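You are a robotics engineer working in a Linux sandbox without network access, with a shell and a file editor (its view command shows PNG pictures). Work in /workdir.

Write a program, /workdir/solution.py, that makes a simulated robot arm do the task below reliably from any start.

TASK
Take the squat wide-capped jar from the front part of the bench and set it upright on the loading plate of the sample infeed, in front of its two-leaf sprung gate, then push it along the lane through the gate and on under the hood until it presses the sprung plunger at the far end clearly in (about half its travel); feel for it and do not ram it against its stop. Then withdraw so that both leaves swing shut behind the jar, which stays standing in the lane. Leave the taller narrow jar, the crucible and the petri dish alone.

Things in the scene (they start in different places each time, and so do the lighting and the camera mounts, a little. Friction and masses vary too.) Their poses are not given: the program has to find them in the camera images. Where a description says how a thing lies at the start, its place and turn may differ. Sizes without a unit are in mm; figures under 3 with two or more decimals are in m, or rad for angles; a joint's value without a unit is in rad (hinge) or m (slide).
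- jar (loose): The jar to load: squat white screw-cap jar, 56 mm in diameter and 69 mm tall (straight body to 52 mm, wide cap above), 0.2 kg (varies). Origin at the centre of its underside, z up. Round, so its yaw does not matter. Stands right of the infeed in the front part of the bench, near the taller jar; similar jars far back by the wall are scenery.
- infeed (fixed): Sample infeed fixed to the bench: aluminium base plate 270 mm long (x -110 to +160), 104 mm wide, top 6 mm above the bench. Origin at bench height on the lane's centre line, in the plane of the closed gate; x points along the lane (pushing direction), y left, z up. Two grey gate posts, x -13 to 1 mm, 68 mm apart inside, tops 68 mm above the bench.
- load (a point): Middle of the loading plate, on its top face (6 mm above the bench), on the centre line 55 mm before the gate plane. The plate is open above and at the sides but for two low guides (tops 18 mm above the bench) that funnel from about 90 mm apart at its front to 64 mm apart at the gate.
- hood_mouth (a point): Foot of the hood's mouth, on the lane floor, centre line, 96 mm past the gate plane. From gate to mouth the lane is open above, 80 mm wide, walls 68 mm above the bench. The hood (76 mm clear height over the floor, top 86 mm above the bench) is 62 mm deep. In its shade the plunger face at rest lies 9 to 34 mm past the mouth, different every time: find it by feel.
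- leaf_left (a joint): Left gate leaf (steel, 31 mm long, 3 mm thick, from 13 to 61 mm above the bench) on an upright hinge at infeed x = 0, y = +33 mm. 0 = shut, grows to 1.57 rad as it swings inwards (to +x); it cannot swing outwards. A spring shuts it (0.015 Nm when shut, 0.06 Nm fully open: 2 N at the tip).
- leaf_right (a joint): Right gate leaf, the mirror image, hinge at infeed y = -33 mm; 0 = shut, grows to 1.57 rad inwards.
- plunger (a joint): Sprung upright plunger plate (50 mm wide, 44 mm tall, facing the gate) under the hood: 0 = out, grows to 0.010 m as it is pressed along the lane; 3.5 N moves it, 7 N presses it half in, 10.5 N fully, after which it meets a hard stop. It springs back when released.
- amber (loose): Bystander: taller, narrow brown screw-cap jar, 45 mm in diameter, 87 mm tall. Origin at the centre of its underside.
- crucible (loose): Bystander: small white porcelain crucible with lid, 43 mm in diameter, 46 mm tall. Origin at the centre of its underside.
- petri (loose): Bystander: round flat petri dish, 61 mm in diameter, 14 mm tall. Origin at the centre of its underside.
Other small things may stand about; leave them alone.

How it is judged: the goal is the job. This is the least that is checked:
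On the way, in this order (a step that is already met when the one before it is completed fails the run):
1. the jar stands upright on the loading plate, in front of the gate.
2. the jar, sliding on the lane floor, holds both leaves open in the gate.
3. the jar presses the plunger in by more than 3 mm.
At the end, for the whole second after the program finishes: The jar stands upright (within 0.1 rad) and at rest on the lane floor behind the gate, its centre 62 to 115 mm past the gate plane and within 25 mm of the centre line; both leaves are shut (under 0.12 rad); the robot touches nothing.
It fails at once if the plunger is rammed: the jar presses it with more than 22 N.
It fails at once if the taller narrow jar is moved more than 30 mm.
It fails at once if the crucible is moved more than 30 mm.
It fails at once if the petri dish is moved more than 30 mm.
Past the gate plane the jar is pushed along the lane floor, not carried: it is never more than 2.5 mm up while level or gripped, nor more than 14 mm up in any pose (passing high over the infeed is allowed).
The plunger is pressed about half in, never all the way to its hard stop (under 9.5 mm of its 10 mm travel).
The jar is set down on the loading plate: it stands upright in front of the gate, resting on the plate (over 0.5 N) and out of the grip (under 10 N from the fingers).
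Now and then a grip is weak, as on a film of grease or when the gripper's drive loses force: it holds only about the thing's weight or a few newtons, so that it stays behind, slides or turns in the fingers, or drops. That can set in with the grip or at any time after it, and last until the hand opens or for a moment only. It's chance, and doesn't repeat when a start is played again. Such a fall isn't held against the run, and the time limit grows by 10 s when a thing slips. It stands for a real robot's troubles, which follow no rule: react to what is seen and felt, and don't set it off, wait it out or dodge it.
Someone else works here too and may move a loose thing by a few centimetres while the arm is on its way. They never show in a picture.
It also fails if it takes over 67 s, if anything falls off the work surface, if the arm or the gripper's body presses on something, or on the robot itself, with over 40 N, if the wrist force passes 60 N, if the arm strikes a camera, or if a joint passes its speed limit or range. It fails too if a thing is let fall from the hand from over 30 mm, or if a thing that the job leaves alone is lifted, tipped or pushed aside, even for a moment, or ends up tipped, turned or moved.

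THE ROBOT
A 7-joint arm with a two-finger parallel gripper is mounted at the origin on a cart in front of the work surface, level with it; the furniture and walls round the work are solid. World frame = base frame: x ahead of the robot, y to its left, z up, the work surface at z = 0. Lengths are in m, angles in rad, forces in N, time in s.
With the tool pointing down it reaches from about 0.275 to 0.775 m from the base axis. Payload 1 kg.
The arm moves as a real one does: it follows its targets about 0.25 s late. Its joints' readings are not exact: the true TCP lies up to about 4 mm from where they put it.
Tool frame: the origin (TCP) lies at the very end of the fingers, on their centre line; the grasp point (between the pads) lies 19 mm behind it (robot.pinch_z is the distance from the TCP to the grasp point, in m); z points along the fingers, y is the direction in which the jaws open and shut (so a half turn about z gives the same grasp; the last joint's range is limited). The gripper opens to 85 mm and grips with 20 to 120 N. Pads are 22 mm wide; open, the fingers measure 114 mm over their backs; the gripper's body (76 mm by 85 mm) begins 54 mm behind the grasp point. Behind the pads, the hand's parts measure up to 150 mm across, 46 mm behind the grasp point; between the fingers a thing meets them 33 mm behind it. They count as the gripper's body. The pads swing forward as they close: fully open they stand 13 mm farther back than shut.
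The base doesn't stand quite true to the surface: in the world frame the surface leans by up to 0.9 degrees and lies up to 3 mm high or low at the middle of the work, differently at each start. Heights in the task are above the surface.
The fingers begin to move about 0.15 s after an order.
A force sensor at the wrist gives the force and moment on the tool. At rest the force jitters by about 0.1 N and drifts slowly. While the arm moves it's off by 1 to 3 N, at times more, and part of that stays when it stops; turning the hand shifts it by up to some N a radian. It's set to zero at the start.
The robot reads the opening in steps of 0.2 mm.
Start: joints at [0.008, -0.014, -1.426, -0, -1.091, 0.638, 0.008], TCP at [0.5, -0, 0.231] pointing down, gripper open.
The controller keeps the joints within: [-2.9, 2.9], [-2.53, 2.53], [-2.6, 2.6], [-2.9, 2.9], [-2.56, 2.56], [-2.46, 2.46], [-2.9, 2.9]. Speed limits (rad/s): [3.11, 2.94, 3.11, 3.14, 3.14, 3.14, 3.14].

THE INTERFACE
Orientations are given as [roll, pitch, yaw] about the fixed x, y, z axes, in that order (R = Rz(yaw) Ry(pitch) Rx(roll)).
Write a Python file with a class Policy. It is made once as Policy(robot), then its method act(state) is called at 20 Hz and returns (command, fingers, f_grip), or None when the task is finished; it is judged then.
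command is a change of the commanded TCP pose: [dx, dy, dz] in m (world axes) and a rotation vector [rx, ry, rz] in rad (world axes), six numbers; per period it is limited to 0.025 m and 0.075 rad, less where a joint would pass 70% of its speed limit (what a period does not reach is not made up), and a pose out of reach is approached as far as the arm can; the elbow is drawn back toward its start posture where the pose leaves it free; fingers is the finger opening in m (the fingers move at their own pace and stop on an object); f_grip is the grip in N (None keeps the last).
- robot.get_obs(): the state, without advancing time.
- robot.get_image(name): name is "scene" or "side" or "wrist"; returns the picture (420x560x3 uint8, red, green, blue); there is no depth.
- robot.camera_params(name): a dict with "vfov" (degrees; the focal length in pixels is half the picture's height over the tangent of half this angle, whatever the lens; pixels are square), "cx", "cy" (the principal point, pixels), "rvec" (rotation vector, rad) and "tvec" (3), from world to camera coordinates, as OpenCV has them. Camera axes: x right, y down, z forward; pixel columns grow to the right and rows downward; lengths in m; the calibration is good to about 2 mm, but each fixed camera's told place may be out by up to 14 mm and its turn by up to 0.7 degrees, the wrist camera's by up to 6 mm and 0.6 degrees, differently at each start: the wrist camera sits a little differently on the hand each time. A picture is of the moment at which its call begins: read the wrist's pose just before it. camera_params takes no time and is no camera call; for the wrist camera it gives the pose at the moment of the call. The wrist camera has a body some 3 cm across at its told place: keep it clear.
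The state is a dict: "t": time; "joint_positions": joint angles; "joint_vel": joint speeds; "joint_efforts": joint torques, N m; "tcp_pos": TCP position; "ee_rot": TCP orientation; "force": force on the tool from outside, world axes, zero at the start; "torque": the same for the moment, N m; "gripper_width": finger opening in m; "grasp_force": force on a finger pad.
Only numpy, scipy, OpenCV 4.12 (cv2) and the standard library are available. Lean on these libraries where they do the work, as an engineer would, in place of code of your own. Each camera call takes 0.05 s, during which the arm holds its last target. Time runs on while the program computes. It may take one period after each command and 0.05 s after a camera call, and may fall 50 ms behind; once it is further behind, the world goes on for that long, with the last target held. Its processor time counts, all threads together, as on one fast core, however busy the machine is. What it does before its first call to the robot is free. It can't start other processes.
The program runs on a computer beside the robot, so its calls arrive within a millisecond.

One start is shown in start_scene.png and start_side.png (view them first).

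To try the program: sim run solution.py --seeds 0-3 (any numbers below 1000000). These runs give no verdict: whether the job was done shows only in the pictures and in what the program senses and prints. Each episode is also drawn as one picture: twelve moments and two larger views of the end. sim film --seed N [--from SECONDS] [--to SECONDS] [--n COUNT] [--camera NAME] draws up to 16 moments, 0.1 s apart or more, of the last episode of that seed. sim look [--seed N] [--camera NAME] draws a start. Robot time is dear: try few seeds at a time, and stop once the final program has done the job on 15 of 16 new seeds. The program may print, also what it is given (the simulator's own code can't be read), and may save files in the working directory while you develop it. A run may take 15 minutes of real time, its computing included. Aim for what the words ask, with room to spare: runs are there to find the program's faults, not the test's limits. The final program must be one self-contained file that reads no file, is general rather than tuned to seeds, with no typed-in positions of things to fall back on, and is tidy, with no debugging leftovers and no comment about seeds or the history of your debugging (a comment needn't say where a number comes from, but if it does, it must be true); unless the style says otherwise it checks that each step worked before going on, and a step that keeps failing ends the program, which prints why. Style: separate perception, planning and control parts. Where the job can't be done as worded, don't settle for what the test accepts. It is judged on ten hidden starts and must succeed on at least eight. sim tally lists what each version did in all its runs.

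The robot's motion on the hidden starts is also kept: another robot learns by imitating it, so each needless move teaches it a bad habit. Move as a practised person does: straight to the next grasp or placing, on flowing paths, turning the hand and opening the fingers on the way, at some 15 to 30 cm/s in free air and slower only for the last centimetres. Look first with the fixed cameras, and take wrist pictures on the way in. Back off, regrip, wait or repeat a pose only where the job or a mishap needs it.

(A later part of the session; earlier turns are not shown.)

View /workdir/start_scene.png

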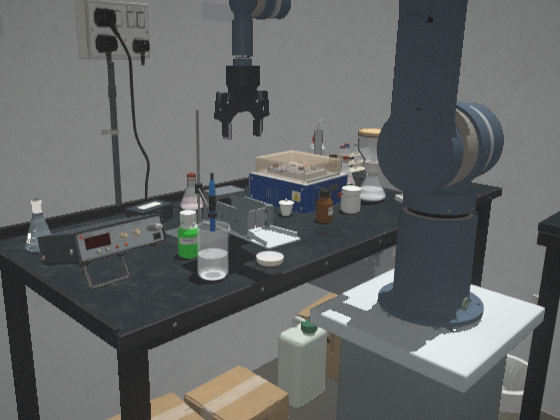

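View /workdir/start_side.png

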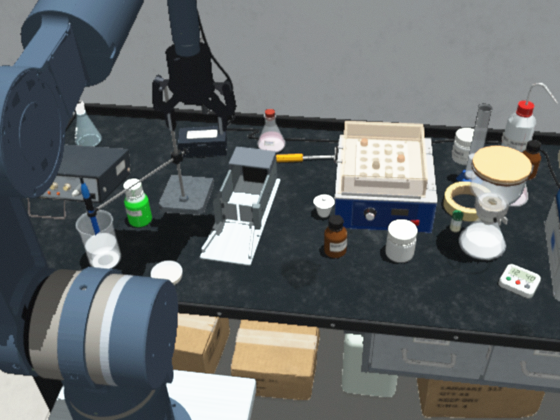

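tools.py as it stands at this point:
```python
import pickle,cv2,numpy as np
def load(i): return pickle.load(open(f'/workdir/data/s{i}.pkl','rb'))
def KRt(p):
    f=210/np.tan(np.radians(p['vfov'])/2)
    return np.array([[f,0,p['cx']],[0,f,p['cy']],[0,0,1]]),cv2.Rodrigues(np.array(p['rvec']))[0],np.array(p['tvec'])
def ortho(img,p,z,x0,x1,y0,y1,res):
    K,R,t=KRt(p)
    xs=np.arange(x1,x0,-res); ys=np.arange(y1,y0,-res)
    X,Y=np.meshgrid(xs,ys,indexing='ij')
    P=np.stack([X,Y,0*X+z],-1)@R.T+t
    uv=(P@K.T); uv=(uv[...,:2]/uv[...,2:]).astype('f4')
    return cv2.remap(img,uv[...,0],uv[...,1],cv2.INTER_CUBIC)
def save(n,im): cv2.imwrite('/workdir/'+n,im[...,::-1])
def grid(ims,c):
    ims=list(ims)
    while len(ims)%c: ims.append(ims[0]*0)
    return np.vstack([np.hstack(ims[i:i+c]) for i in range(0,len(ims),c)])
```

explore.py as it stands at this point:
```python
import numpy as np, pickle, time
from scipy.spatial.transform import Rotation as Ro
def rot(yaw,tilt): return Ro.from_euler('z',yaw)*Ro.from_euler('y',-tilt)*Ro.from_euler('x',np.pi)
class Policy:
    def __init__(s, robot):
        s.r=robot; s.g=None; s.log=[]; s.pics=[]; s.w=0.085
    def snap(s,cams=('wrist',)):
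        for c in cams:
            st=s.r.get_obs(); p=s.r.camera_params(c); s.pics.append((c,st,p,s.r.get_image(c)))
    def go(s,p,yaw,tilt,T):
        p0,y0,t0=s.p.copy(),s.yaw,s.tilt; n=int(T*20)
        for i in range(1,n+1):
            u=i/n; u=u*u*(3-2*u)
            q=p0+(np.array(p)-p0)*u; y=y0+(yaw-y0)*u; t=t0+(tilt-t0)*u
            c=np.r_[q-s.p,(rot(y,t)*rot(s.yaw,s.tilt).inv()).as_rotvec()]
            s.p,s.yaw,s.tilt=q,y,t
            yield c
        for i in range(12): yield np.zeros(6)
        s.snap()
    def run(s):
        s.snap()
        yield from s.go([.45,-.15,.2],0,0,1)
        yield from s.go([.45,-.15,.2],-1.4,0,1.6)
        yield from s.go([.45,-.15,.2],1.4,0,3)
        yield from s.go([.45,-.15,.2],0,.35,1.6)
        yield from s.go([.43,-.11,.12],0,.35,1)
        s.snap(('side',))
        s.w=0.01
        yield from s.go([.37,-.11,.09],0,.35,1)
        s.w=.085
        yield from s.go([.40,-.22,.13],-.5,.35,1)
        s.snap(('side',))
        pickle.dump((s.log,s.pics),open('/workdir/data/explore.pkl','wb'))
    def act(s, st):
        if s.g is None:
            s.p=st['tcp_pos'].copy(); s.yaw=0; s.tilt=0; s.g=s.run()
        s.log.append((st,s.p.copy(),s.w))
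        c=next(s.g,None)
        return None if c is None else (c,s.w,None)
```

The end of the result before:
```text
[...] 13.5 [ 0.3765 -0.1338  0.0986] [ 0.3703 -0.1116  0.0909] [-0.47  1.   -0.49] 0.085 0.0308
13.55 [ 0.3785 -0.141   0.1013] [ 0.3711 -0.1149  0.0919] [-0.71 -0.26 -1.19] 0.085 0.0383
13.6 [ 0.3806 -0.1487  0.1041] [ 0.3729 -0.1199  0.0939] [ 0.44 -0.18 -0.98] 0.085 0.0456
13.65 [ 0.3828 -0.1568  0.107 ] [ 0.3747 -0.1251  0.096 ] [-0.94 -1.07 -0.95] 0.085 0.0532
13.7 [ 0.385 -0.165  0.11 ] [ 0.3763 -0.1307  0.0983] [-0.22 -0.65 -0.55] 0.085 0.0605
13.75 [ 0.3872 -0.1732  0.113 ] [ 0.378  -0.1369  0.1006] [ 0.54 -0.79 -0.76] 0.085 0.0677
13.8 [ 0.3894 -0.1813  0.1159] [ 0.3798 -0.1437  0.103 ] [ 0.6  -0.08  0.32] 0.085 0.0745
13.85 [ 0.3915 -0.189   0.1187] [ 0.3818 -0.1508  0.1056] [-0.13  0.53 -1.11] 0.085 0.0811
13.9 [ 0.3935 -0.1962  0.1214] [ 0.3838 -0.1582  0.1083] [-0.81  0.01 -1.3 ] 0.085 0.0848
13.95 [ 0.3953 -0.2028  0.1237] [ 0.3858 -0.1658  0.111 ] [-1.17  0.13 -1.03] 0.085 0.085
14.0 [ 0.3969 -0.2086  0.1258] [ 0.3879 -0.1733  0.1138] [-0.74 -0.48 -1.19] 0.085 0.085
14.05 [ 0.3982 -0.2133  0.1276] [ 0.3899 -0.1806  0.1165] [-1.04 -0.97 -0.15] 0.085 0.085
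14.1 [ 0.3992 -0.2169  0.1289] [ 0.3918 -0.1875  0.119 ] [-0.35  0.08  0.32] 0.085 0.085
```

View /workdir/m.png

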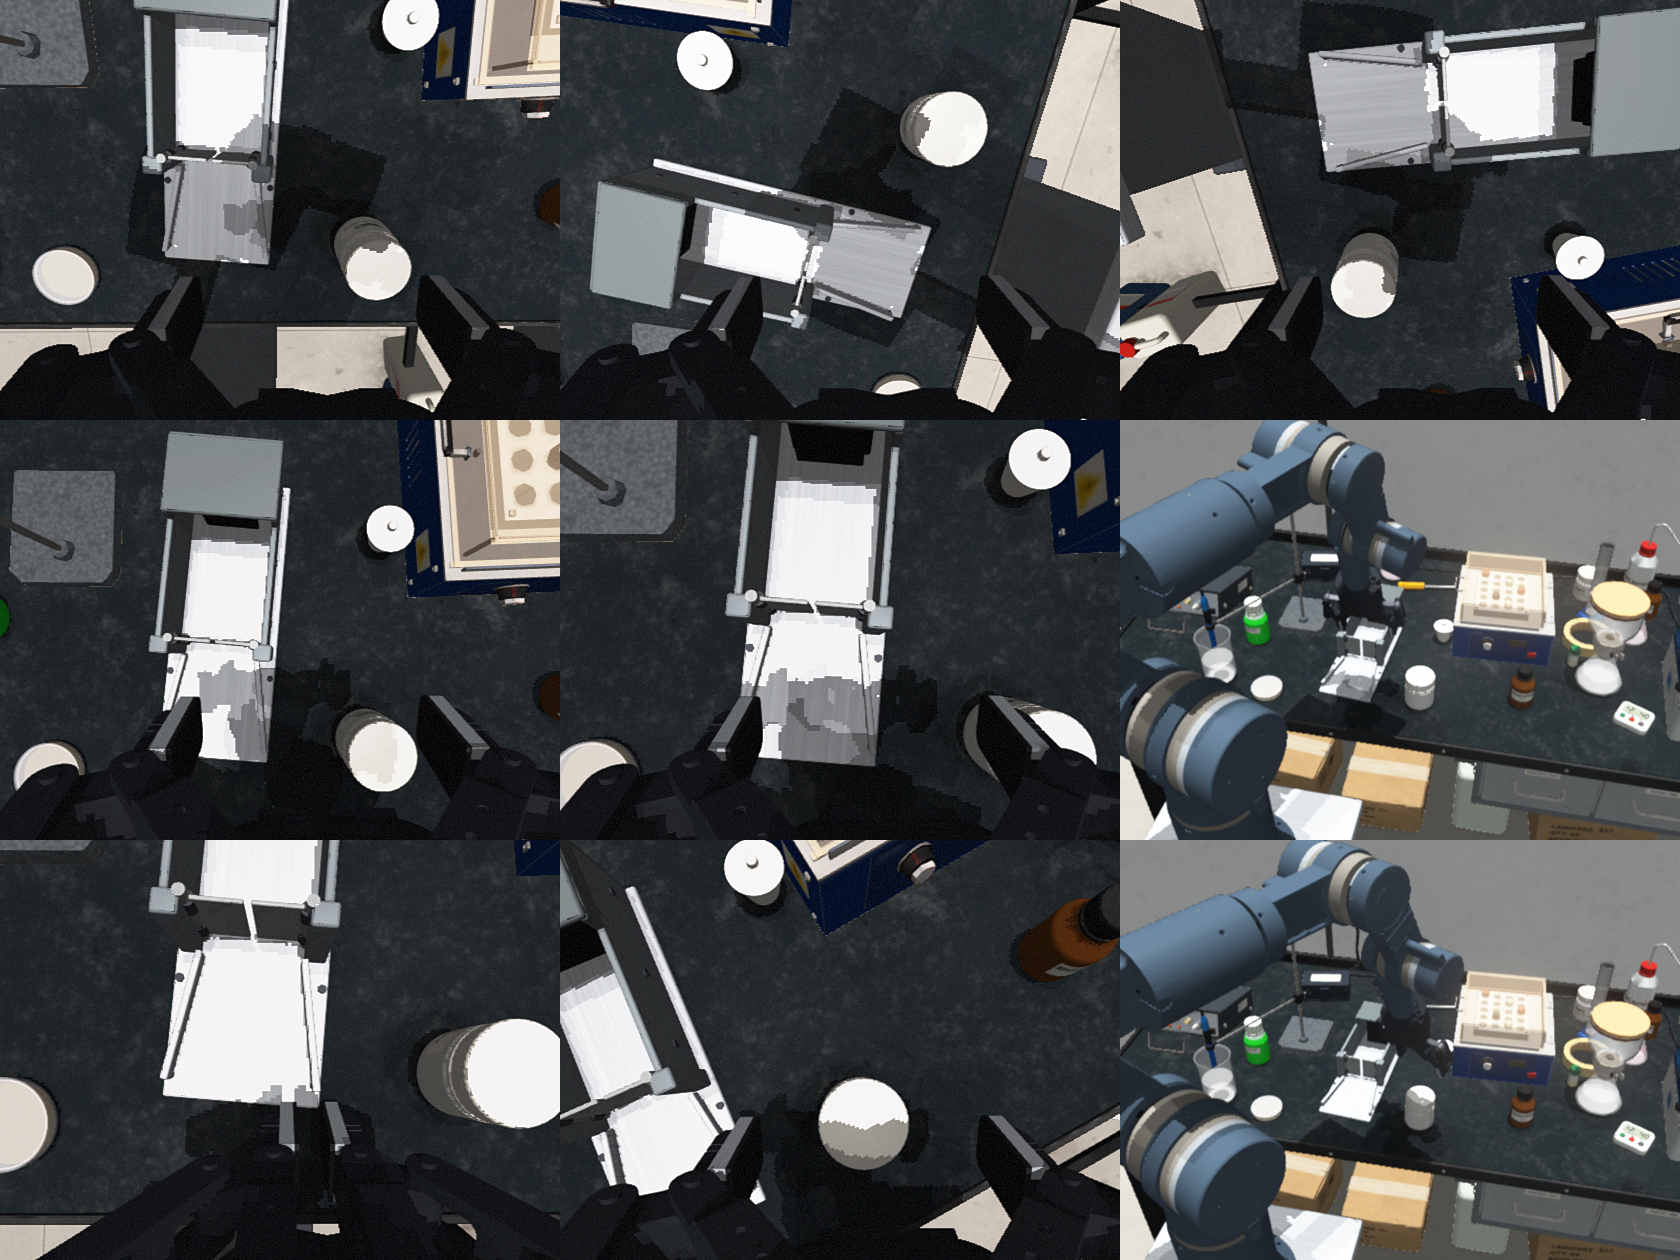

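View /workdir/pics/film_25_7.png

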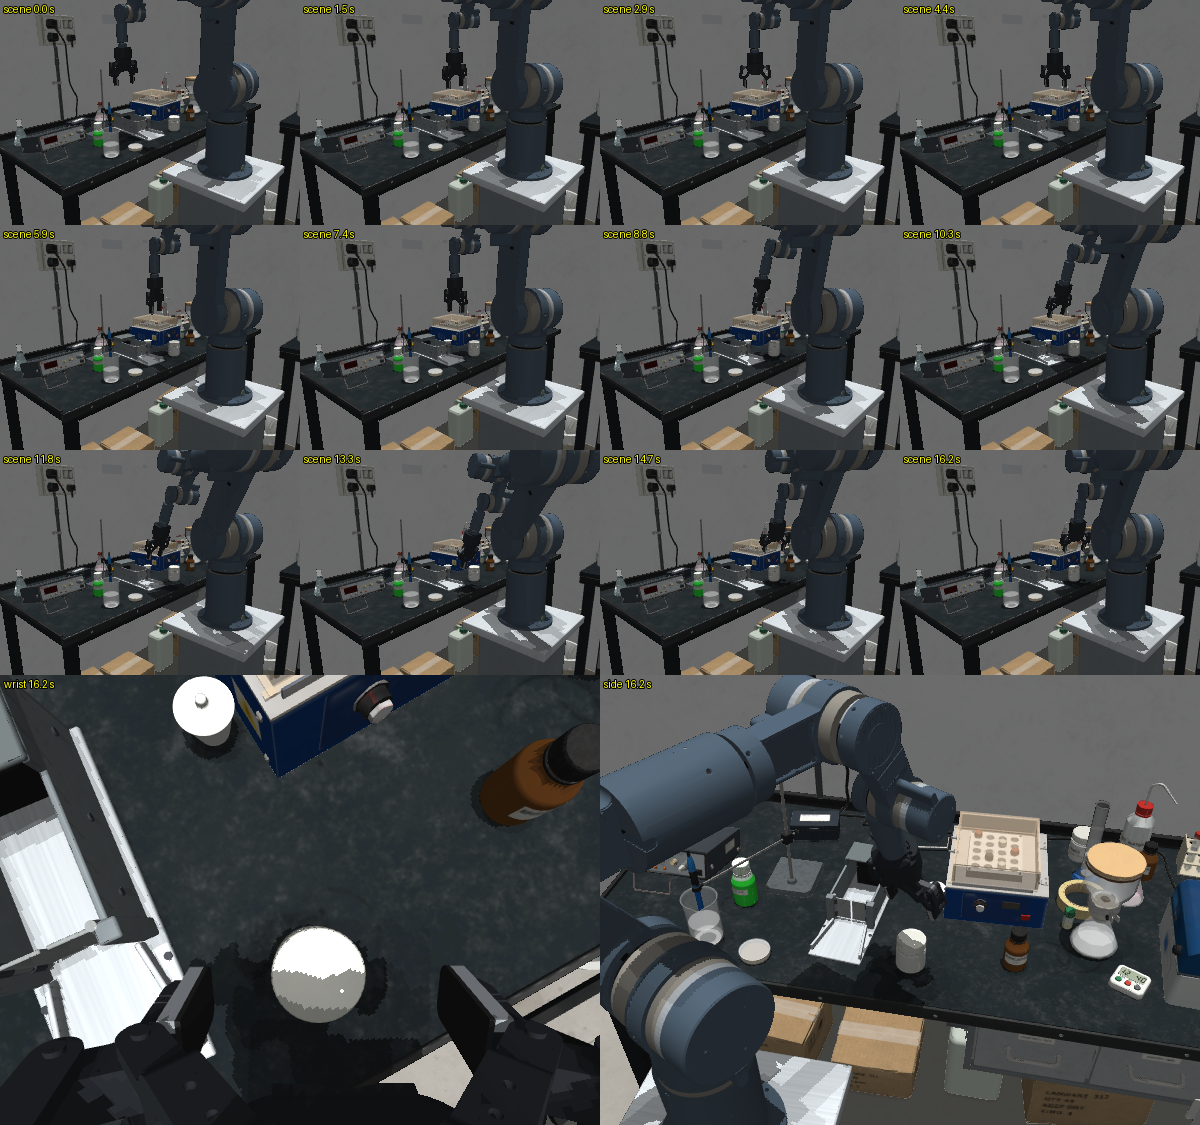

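```bash
cd /workdir; cat > perc.py <<'E'
"""Load the squat white jar into the sample infeed and press the plunger with it.

The file has three parts: perception (outline models fitted to the pictures),
planning (grasp direction and paths) and control (the motions and their checks).
"""
import cv2
import numpy as np
from scipy.interpolate import BPoly
from scipy.optimize import least_squares
from scipy.spatial import cKDTree
from scipy.spatial.transform import Rotation

cv2.setNumThreads(1)

MM = 1e-3
UP = np.array([0.0, 0.0, 1.0])

# The things.
JAR_R, JAR_H = 28 * MM, 69 * MM
AMBER_R, AMBER_H = 22.5 * MM, 87 * MM
FLOOR = 6 * MM                      # lane floor above the bench
GUIDE_TOP = 18 * MM
LOAD_X = -55 * MM                   # along the lane, from the gate plane
PLUNGER_X = (105 * MM, 130 * MM)    # where the plunger face may lie at rest


def turn(yaw):
    """Rotation matrix about the vertical."""
    c, s = np.cos(yaw), np.sin(yaw)
    return np.array([[c, -s, 0.0], [s, c, 0.0], [0.0, 0.0, 1.0]])


def unit(v):
    return v / np.maximum(np.linalg.norm(v, axis=-1, keepdims=True), 1e-12)


def grid(xs, ys, z=0.0):
    x, y = np.meshgrid(xs, ys, indexing="ij")
    return np.stack([x.ravel(), y.ravel(), np.full(x.size, z)], axis=1)


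# ---------------------------------------------------------------- perception

class View:
    """A picture with its camera; `shift` corrects the camera's told place."""

    def __init__(self, image, params, shift=0.0):
        self.image = image
        self.focal = image.shape[0] / 2 / np.tan(np.radians(params["vfov"]) / 2)
        self.centre = np.array([params["cx"], params["cy"]])
        self.rot = cv2.Rodrigues(np.asarray(params["rvec"], float))[0]
        self.eye = -self.rot.T @ np.asarray(params["tvec"], float) + shift
        gray = cv2.cvtColor(image, cv2.COLOR_RGB2GRAY).astype(np.float32)
        self.gray = cv2.GaussianBlur(gray, (0, 0), 0.8)

    def project(self, points):
        cam = (points - self.eye) @ self.rot.T
        return self.focal * cam[..., :2] / np.maximum(cam[..., 2:], 1e-3) + self.centre

    def covers(self, pixels, margin=0):
        size = np.array(self.gray.shape[::-1]) - 1
        return np.all((pixels >= margin) & (pixels <= size - margin), axis=-1)

    def sample(self, pixels, layer=None):
        """Values of a layer (grey by default) at an N x M x 2 array of pixels."""
        layer = self.gray if layer is None else layer
        return cv2.remap(layer, pixels.astype(np.float32), None, cv2.INTER_LINEAR,
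                         borderMode=cv2.BORDER_REPLICATE)

    def contrast(self, inside, outside):
        """For each of N outlines, 0..1: how surely it is lighter inside than outside."""
        a, b = (self.sample(self.project(p)) + 15 for p in (inside, outside))
        return np.clip(np.log(a / b) / 0.5, -0.5, 1).mean(axis=1)


def match_edges(view, points, along, inward, reach):
    """Look across an outline for steps up in brightness towards `inward`.

    Returns the pixels found, the outline's normals in the picture, and which points found one.
    """
    pixels = view.project(points)
    tangent = unit(view.project(points + MM * along) - pixels)
    normal = tangent[:, ::-1] * [-1, 1]
    normal *= np.sign(np.sum(normal * (view.project(points + MM * inward) - pixels), axis=1))[:, None]
    steps = np.arange(-reach - 2, reach + 3)
    lines = pixels[:, None] + steps[:, None] * normal[:, None]
    profile = sum(view.sample(lines + k * tangent[:, None]) for k in (-1.2, 0, 1.2)) / 3
    slope = (profile[:, 2:] - profile[:, :-2]) / 2
    left, mid, right = slope[:, :-2], slope[:, 1:-1], slope[:, 2:]
    strength = mid / (profile[:, :-4] + 25) * ((mid >= left) & (mid >= right) & (mid > 2.5))
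    best = np.argmax(np.minimum(strength, 0.3) * (1 - 0.5 * (steps[2:-2] / reach) ** 2), axis=1)
    pick = np.arange(len(points)), best
    bend = np.minimum(left[pick] - 2 * mid[pick] + right[pick], -1e-6)
    offset = steps[2:-2][best] + np.clip((left[pick] - right[pick]) / (2 * bend), -1, 1)
    found = (strength[pick] > 0.03) & view.covers(pixels, 4)
    return pixels + offset[:, None] * normal, normal, found


def fit_outline(view, outline, guess, sigma, reaches):
    """Fit outline(params) -> (points, along, inward) to a picture, from `guess` +- `sigma`.

    Returns the parameters and, for each point in view, whether it lies on an edge.
    """
    params = guess = np.array(guess, float)
    sigma = np.asarray(sigma, float)
    for reach in reaches:
        points, along, inward = outline(params)
        target, normal, found = match_edges(view, points, along, inward, reach)
        pixels = view.project(points)
        gap = np.sum((pixels - target) * normal, axis=1)
        moved = [view.project(outline(params + 0.01 * d)[0]) for d in np.diag(sigma)]
        jac = np.stack([100 * np.sum((m - pixels) * normal, axis=1) for m in moved], axis=1)
        rows = np.vstack([jac[found], np.eye(len(sigma))])
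        start = np.r_[gap[found], (params - guess) / sigma]
        step = least_squares(lambda s: start + rows @ s, np.zeros(len(sigma)), lambda s: rows.copy(),
                             loss="cauchy", f_scale=reach / 4, ftol=1e-3, max_nfev=10).x
        params = params + step * sigma
    on_edge = found & (np.abs(gap + jac @ step) < 1.2)
    return params, on_edge[view.covers(pixels, 4)]


def segments(edges, spacing):
    """Sample (start, end, inward) edges, given in mm, and their mirror images in y."""
    rows = []
    for mirror in ([1, 1, 1], [1, -1, 1]):
        for edge in edges:
            start, end, inward = np.array(edge, float) * mirror
            count = max(int(np.linalg.norm(end - start) / spacing), 1)
            for u in (np.arange(count) + 0.5) / count:
                rows.append([(start + u * (end - start)) * MM, unit(end - start), inward])
    return np.array(rows).transpose(1, 0, 2)


# Edges of the infeed's upward faces, which are lighter than what is seen beside them.
PLATE_EDGES = [((-110, 0, 6), (-110, 50, 6), (1, 0, 0)), ((-108, 52, 6), (-24, 52, 6), (0, -1, 0))]
HOOD_EDGES = [((98, 45, 86), (156, 45, 86), (0, -1, 0)), ((161, 0, 86), (161, 42, 86), (-1, 0, 0))]
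LANE_EDGES = [((4, 52, 6), (156, 52, 6), (0, -1, 0)), ((6, 44, 68), (90, 44, 68), (0, -1, 0)),
              ((-12, 48, 68), (0, 48, 68), (0, -1, 0))]
INFEED_COARSE = segments(PLATE_EDGES + HOOD_EDGES, 20)
INFEED_FINE = segments(PLATE_EDGES + HOOD_EDGES + LANE_EDGES, 5)
# Its solid parts as boxes (low corner, high corner): walls, posts, hood, guides.
INFEED_BOXES = MM * np.array([
    [(0, 40, 0), (96, 44, 68)], [(0, -44, 0), (96, -40, 68)],
    [(-13, 34, 0), (1, 48, 68)], [(-13, -48, 0), (1, -34, 68)],
    [(96, -45, 0), (161, 45, 86)],
    [(-104, 45, 0), (-85, 50, 18)], [(-104, -50, 0), (-85, -45, 18)]])
# The grey strip on the camera's side of each open pad, in the tool frame.
PAD_EDGES = segments([((11, 44.3, -16), (11, 44.3, -48), (0, 1, 0)),
                      ((11, 49.9, -16), (11, 49.9, -48), (0, -1, 0)),
                      ((11, 45.5, -13), (11, 48.7, -13), (0, 0, -1))], 1.5)


def hidden(points, eye, boxes):
    """Which points have one of the boxes between them and the eye."""
    ray = (eye - points)[:, None, None]
    t = (boxes[None] - points[:, None, None]) / np.where(np.abs(ray) < 1e-9, 1e-9, ray)
    enter, leave = t.min(axis=2).max(axis=2), t.max(axis=2).min(axis=2)
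    return np.any((enter < leave) & (leave > 0.01), axis=1)


def fit_infeed(view, pose, sigma, reaches):
    """Refine the infeed's pose (x, y, z, yaw); also returns how many edge points agree."""
    eye = (view.eye - pose[:3]) @ turn(pose[3])
    model = INFEED_FINE[:, ~hidden(INFEED_FINE[0] - 1.5 * MM * INFEED_FINE[2], eye, INFEED_BOXES)]

    def outline(p):
        points, along, inward = model @ turn(p[3]).T
        return points + p[:3], along, inward

    pose, on_edge = fit_outline(view, outline, pose, sigma, reaches)
    return pose, int(on_edge.sum())


def search_infeed(view, origins, yaws):
    """The pose, among origins x yaws, at which the infeed's outline stands out best."""
    points, _, inward = INFEED_COARSE
    plate = grid([-90 * MM, -60 * MM, -30 * MM], [-20 * MM, 20 * MM], FLOOR)
    light = view.sample(view.project(origins[::4, None]))
    light = min(1.5 * np.percentile(light, 35), 90)
    best = -np.inf, None
    for yaw in yaws:
        rot = turn(yaw)
        spots = origins[view.sample(view.project(origins[:, None] + plate @ rot.T)).min(axis=1) > light]
        if len(spots):
            score = view.contrast(*(spots[:, None] + (points + k * MM * inward) @ rot.T for k in (6, -6)))
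            if score.max() > best[0]:
                best = score.max(), np.r_[spots[score.argmax()], yaw]
    return best[1] if best[0] > 0.4 else None
E
cat > t1.py <<'E'
from tools import *
from perc import *
import perc,time
np.set_printoptions(precision=4,suppress=True,linewidth=200)
def draw(v,pts,k=2,col=(255,0,0),im=None):
    if im is None: im=cv2.resize((255*(v.image/255.)**.7).astype('u1'),None,fx=k,fy=k,interpolation=cv2.INTER_CUBIC)
    for u in v.project(pts): cv2.circle(im,tuple(((u+.5)*k-.5).round().astype(int)),1,col,-1)
    return im
if __name__=='__main__':
  import tools
  o=[]
  for i in range(24):
    d=load(i); v=View(d['side'],d['side_p']); t=time.process_time()
    p=search_infeed(v,grid(np.arange(.35,.7,.008),np.arange(-.4,.3,.008)),np.arange(-.6,.61,.075))
    t1=time.process_time()
    p1,n=fit_infeed(v,p,[.01,.01,.0005,.05],(5,3))
    t2=time.process_time()
    w=View(d['wrist'],d['wrist_p'])
    g=np.arange(-.036,.037,.006)
    p2=search_infeed(w,p1[:3]+grid(g,g),[p1[3]])
    p3,n3=fit_infeed(w,p2,[.01,.01,.005,.05],(8,4,3))
    print(i,p,p1,n,p2,p3,n3,np.array([t1-t,t2-t1,time.process_time()-t2]))
    if i<8: o.append(draw(w,INFEED_FINE[0]@turn(p3[3]).T+p3[:3],3)[:960,900:1500][::1])
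  save('m.png',tools.grid(o[:3],3))
E
OMP_NUM_THREADS=1 OPENBLAS_NUM_THREADS=1 python3 t1.py
```

View /workdir/m.png

```text
0 [ 0.462 -0.12   0.     0.15 ] [ 0.4686 -0.1235 -0.      0.1382] 147 [ 0.4806 -0.1055 -0.      0.1382] [ 0.4762 -0.1093 -0.0007  0.1397] 128 [0.0669 0.0118 0.0114]
1 [ 0.47  -0.064  0.    -0.15 ] [ 0.4717 -0.063  -0.     -0.1526] 130 [ 0.4897 -0.069  -0.     -0.1526] [ 0.4931 -0.0665  0.0036 -0.1489] 114 [0.0619 0.0059 0.0109]
2 [ 0.526 -0.048  0.    -0.15 ] [ 0.5123 -0.0516  0.0127 -0.1211] 140 [ 0.5123 -0.0636  0.0127 -0.1211] [ 0.51   -0.0673  0.0008 -0.1343] 112 [0.0516 0.0074 0.0077]
3 [ 0.51  -0.088  0.    -0.   ] [ 0.509  -0.0858  0.0003  0.0254] 142 [ 0.515  -0.0858  0.0003  0.0254] [ 0.5144 -0.0815  0.0008  0.0163] 105 [0.0555 0.0058 0.0093]
4 [ 0.502 -0.112  0.    -0.   ] [ 0.5029 -0.1106  0.0002 -0.0291] 147 [ 0.5149 -0.1166  0.0002 -0.0291] [ 0.5109 -0.1184 -0.0027 -0.0418] 108 [0.0516 0.0046 0.0076]
5 [ 0.51  -0.056  0.    -0.15 ] [ 0.5133 -0.0583  0.     -0.1301] 135 [ 0.5373 -0.0523  0.     -0.1301] [ 0.5305 -0.057  -0.0035 -0.1254] 108 [0.047  0.0051 0.0083]
6 [ 0.518 -0.072  0.    -0.075] [ 0.5029 -0.0787  0.0173 -0.1111] 144 [ 0.5149 -0.0787  0.0173 -0.1111] [ 0.5047 -0.0853  0.006  -0.1069] 116 [0.051  0.006  0.0083]
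7 [ 0.478 -0.064  0.    -0.075] [ 0.4725 -0.0661  0.0047 -0.0781] 148 [ 0.4785 -0.0781  0.0047 -0.0781] [ 0.4832 -0.0781  0.0027 -0.0822] 124 [0.0488 0.005  0.0085]
8 [ 0.454 -0.096  0.     0.075] [ 0.4613 -0.0966 -0.0001  0.0895] 141 [ 0.4853 -0.1146 -0.0001  0.0895] [ 0.4859 -0.1151 -0.0007  0.0787] 102 [0.0523 0.0055 0.0092]
9 [ 0.518 -0.136  0.     0.075] [ 0.5148 -0.1367 -0.      0.0851] 138 [ 0.5268 -0.1187 -0.      0.0851] [ 0.5219 -0.1175  0.0014  0.0784] 114 [0.0511 0.0054 0.0092]
10 [ 0.518 -0.112  0.    -0.075] [ 0.5199 -0.1136 -0.     -0.1105] 142 [ 0.5199 -0.1256 -0.     -0.1105] [ 0.5246 -0.1286 -0.0013 -0.1052] 108 [0.0597 0.0049 0.0085]
11 [ 0.51  -0.104  0.     0.15 ] [ 0.5017 -0.1039  0.0117  0.115 ] 155 [ 0.5017 -0.1099  0.0117  0.115 ] [ 0.5003 -0.1155 -0.0038  0.0991] 108 [0.0651 0.0074 0.0096]
12 [ 0.462 -0.08   0.    -0.075] [ 0.4591 -0.083   0.0047 -0.0827] 151 [ 0.4771 -0.095   0.0047 -0.0827] [ 0.4753 -0.0956 -0.0006 -0.1092] 133 [0.0491 0.0059 0.0091]
13 [ 0.478 -0.088  0.    -0.15 ] [ 0.4834 -0.0913  0.0001 -0.1233] 137 [ 0.4954 -0.0973  0.0001 -0.1233] [ 0.4998 -0.0942  0.0031 -0.1215] 117 [0.0503 0.0047 0.0084]
14 [ 0.534 -0.112  0.     0.15 ] [ 0.5318 -0.1102  0.0002  0.1233] 148 [ 0.5438 -0.1162  0.0002  0.1233] [ 0.5395 -0.1152  0.0011  0.0987] 109 [0.059  0.0049 0.0078]
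15 [ 0.51  -0.072  0.     0.075] [ 0.5138 -0.0702 -0.0001  0.0849] 138 [ 0.5318 -0.0702 -0.0001  0.0849] [ 0.5334 -0.0656  0.0018  0.0805] 106 [0.0481 0.0054 0.0083]
16 [ 0.486 -0.088  0.    -0.   ] [ 0.4803 -0.0864  0.0071 -0.0389] 152 [ 0.5043 -0.0804  0.0071 -0.0389] [ 0.5048 -0.0818  0.0064 -0.0533] 113 [0.0566 0.0064 0.0088]
17 [ 0.558 -0.088  0.     0.075] [ 0.5432 -0.0925  0.0168  0.0308] 147 [ 0.5432 -0.0805  0.0168  0.0308] [ 0.5443 -0.0859  0.0041  0.017 ] 88 [0.0482 0.0059 0.0086]
18 [ 0.47  -0.096  0.    -0.15 ] [ 0.4555 -0.098   0.0101 -0.1243] 151 [ 0.4675 -0.11    0.0101 -0.1243] [ 0.4643 -0.1121  0.0044 -0.1416] 114 [0.0583 0.0069 0.0105]
19 [ 0.51  -0.096  0.     0.075] [ 0.5091 -0.0983  0.0095  0.0708] 143 [ 0.5211 -0.0983  0.0095  0.0708] [ 0.5172 -0.1026  0.0016  0.046 ] 115 [0.0558 0.0054 0.0083]
20 [ 0.486 -0.088  0.    -0.075] [ 0.4744 -0.0896  0.0079 -0.1122] 122 [ 0.4804 -0.0836  0.0079 -0.1122] [ 0.4825 -0.0879  0.0017 -0.1302] 131 [0.0612 0.0054 0.0097]
21 [ 0.446 -0.056  0.    -0.15 ] [ 0.4556 -0.0584 -0.0001 -0.1003] 135 [ 0.4796 -0.0524 -0.0001 -0.1003] [ 0.4858 -0.0536  0.0006 -0.093 ] 107 [0.056  0.0058 0.0085]
22 [ 0.478 -0.064  0.    -0.   ] [ 0.4821 -0.0607 -0.0001  0.0152] 150 [ 0.4941 -0.0667 -0.0001  0.0152] [ 0.4946 -0.0633 -0.0046  0.0193] 115 [0.0521 0.0054 0.0085]
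23 [ 0.486 -0.056  0.    -0.075] [ 0.4934 -0.055   0.     -0.1066] 140 [ 0.5054 -0.061   0.     -0.1066] [ 0.5115 -0.0591  0.0066 -0.1236] 99 [0.0549 0.0046 0.0092]
```

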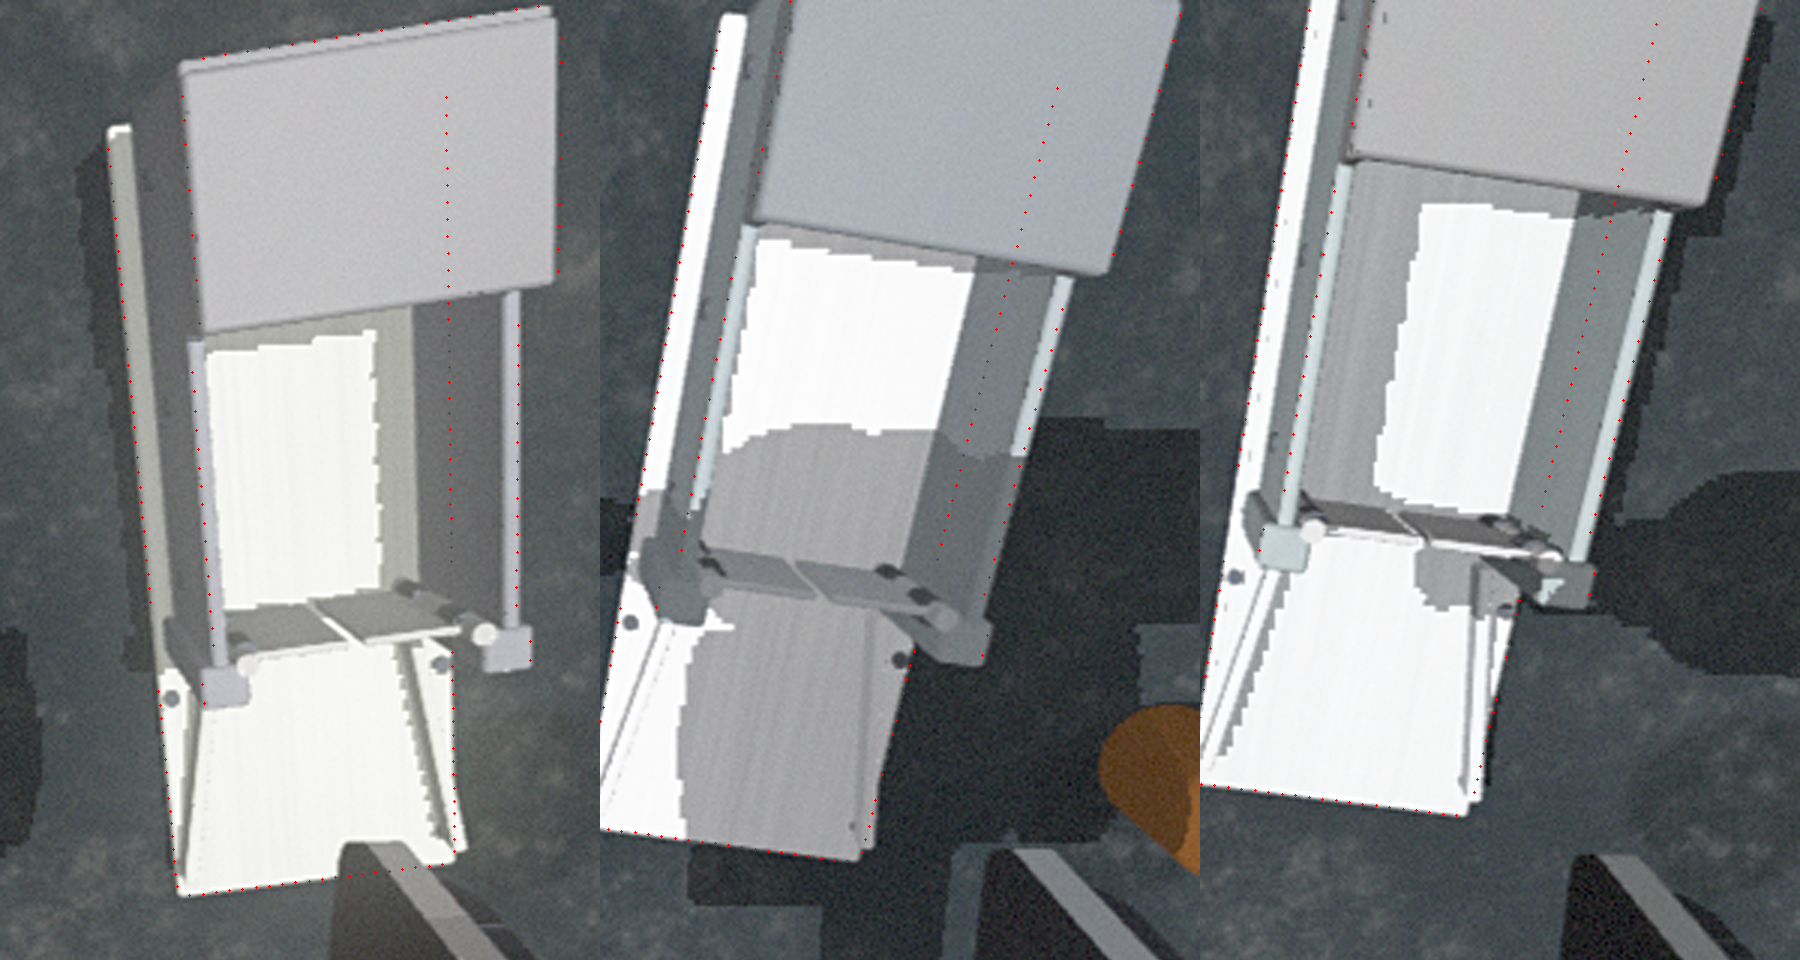

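```bash
cd /workdir; python3 - <<'E'
import re
s=open('perc.py').read()
old=s[s.index("        rows = np.vstack([jac[found]"):s.index("        params = params + step * sigma")]
new='''        step = np.zeros(len(sigma))
        for scale in np.geomspace(reach, 0.7, 6):       # reweighted to shed stray edges
            weight = found / (1 + ((gap + jac @ step) / scale) ** 2) ** 2
            step = -np.linalg.solve(jac.T * weight @ jac + np.eye(len(sigma)),
                                    jac.T * weight @ gap + (params - guess) / sigma)
'''
s=s.replace(old,new).replace("from scipy.optimize import least_squares\n","")
open('perc.py','w').write(s)
E
cat > ba.py <<'E'
from t1 import *
import tools
from scipy.optimize import least_squares
log,pics=pickle.load(open('data/explore.pkl','rb'))
W=[p for p in pics if p[0]=='wrist']
def model(dm):
    hw,he,ww,pw=dm
    E=[((-110,0,6),(-110,50,6),(1,0,0)),((-108,52,6),(-24,52,6),(0,-1,0)),((98,hw,86),(156,hw,86),(0,-1,0)),((he,0,86),(he,42,86),(-1,0,0)),((4,52,6),(156,52,6),(0,-1,0)),((6,ww,68),(90,ww,68),(0,-1,0)),((-12,pw,68),(0,pw,68),(0,-1,0)),((-13,36,68),(-13,46,68),(1,0,0))]
    return segments(E,3)
dm0=np.array([44,161,44,48.])
pose=np.array([ 0.4832,-0.0781,0.0027,-0.0822])
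obs=[]
def ring(c,r,n=60):
    a=np.linspace(0,2*np.pi,n,endpoint=False); rad=np.stack([np.cos(a),np.sin(a),0*a],1)
    return c+r*rad,np.cross(UP,rad),-rad
ims=[];jobs=[]
for k,(c,st,p,im) in enumerate(W):
    v=View(im,p); g=np.arange(-.021,.022,.003)
    q=search_infeed(v,pose[:3]+grid(g,g),[pose[3]])
    if q is None: q=pose
    q,n=fit_infeed(v,q,[.01,.01,.005,.02],(12,8,4,3)); print(k,q,n)
    M=model(dm0); vis=~hidden(M[0]-1.5*MM*M[2],(v.eye-q[:3])@turn(q[3]),INFEED_BOXES)
    P,A,I=M@turn(q[3]).T; P=P+q[:3]
    tg,nm,f=match_edges(v,P,A,I,4); f&=vis
    Rt=Rotation.from_euler('xyz',st['ee_rot']).as_matrix()
    obs.append((v,Rt,f,tg,nm))
    ims.append(draw(v,P[f],1))
    # jar
    G=grid(np.arange(.37,.43,.002),np.arange(-.24,-.19,.002),.069); r=ring(0,1,24)[0]
    sc=v.contrast(G[:,None]+.025*r,G[:,None]+.031*r)
    cj,ok=fit_outline(v,lambda x:ring(x,.028),G[sc.argmax()],[.01,.01,.005],(6,3,3)); print('   jar',cj,ok.sum(),sc.max())
    tg,nm,f=match_edges(v,*ring(cj,.028),3); jobs.append((f,tg,nm)); draw(v,ring(cj,.028)[0][f],1,im=ims[-1])
save('m.png',tools.grid(ims,3))
def proj(v,Rt,P,x):
    eye=v.eye+Rt@x[:3]; R=Rotation.from_rotvec(x[3:6]).as_matrix()@v.rot
    c=(P-eye)@R.T; n=c[:,:2]/c[:,2:]; n=n*(1+x[6]*(n**2).sum(1,keepdims=True))
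    return v.focal*n+v.centre+x[21:23]
def res(x,free):
    M=model(x[13:17])[0]@Rotation.from_euler('xyz',[x[11],x[12],x[10]]).as_matrix().T+x[7:10]
    r=[]
    for (v,Rt,f,tg,nm),(f2,tg2,nm2) in zip(obs,jobs):
        r.append(((proj(v,Rt,M,x)-tg)*nm).sum(1)[f])
        r.append(((proj(v,Rt,ring(x[17:20],x[20])[0],x)-tg2)*nm2).sum(1)[f2])
    r.append(x[21:23]*free)
    return np.concatenate(r)
x0=np.r_[np.zeros(7),pose,0,0,dm0,.4,-.215,.069,.028,0,0]
for free in (100,):
  s=least_squares(res,x0,loss='soft_l1',x_scale='jac',args=(free,)); s=least_squares(res,s.x,loss='cauchy',f_scale=.5,x_scale='jac',args=(free,))
  x=s.x; print('mount',x[:3]*1e3,np.degrees(x[3:6]),'k1',x[6],'pose',x[7:13],'dims',x[13:17],'jar',x[17:21],x[21:],'mad',np.median(abs(s.fun)))
np.save('data/ba7.npy',x)
E
export OMP_NUM_THREADS=1 OPENBLAS_NUM_THREADS=1; python3 ba.py
```

View /workdir/m.png

```text
0 [ 0.4832 -0.0781  0.0027 -0.0812] 124
   jar [ 0.3867 -0.2213  0.0606] 60 1.0
1 [ 0.4823 -0.0786  0.0012 -0.0799] 92
   jar [ 0.3863 -0.2182  0.0587] 58 0.9334753
2 [ 0.4838 -0.0777 -0.0005 -0.0793] 113
   jar [ 0.3906 -0.2148  0.0582] 60 0.9291839
3 [ 0.4825 -0.0814 -0.0001 -0.0832] 85
   jar [ 0.389  -0.223   0.0586] 59 0.97481185
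4 [ 0.4806 -0.0788 -0.0013 -0.085 ] 118
   jar [ 0.3872 -0.2186  0.0581] 60 1.0
5 [ 0.4815 -0.0782  0.001  -0.0821] 85
   jar [ 0.3898 -0.2144  0.0691] 20 0.44297156
6 [ 0.4814 -0.0782  0.0007 -0.0812] 59
   jar [ 0.3906 -0.219   0.0627] 42 0.7994299
7 [ 0.4804 -0.0752 -0.0075 -0.0809] 60
   jar [ 0.3903 -0.2144  0.0615] 59 1.0
mount [0.7693 1.4237 2.8815] [-0.1702  0.0694 -0.1556] k1 -0.003577015457053601 pose [ 0.4839 -0.0796 -0.0022 -0.0846  0.0085 -0.0027] dims [ 44.7239 159.7291  44.8134  48.6635] jar [ 0.3925 -0.2165  0.0655  0.0271] [ 0.0001 -0.0001] mad 0.22573249703521592
```

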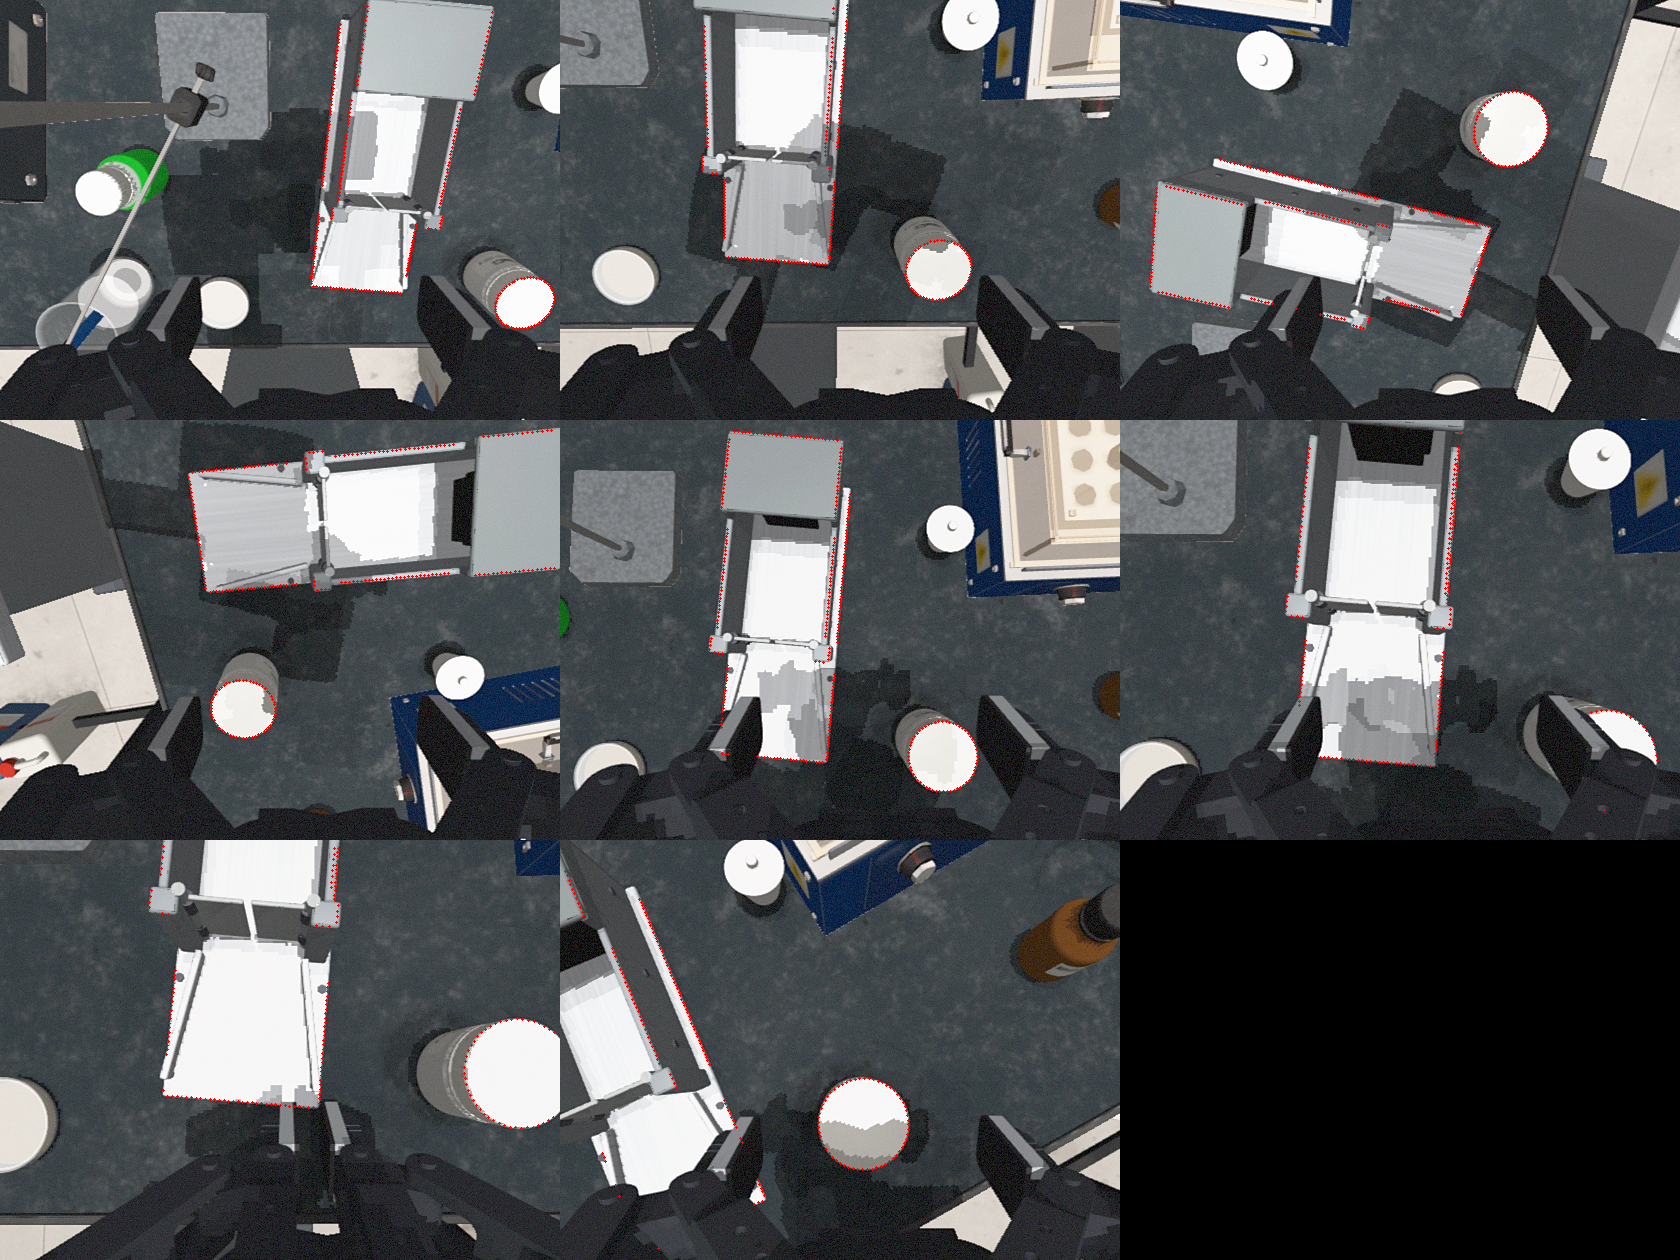

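```bash
cd /workdir; cat > t2.py <<'E'
from t1 import *
import tools
log,pics=pickle.load(open('data/explore.pkl','rb'))
W=[p for p in pics if p[0]=='wrist']; x=np.load('data/ba7.npy')
o=[]
for k in (0,4,6):
  c,st,p,im=W[k]; v=View(im,p); Rt=Rotation.from_euler('xyz',st['ee_rot']).as_matrix()
  v.eye=v.eye+Rt@x[:3]; v.rot=Rotation.from_rotvec(x[3:6]).as_matrix()@v.rot
  Z,Y=np.meshgrid(np.arange(5,-60,-.125),np.arange(-60,60,.125),indexing='ij')
  P=np.stack([0*Y+11,Y,Z],-1)*MM@Rt.T+st['tcp_pos']
  a=cv2.remap(im,v.project(P).astype('f4'),None,cv2.INTER_CUBIC); a=(255*(a/255.)**.5).astype('u1')
  a[40::80,::4]=(255,0,0); a[::4,::80]=(255,0,0)
  o.append(a); print(st['gripper_width'])
save('m.png',np.vstack(o))
E
python3 t2.py
```

View /workdir/m.png

```text
0.085383
0.08502499999999999
0.010024
```

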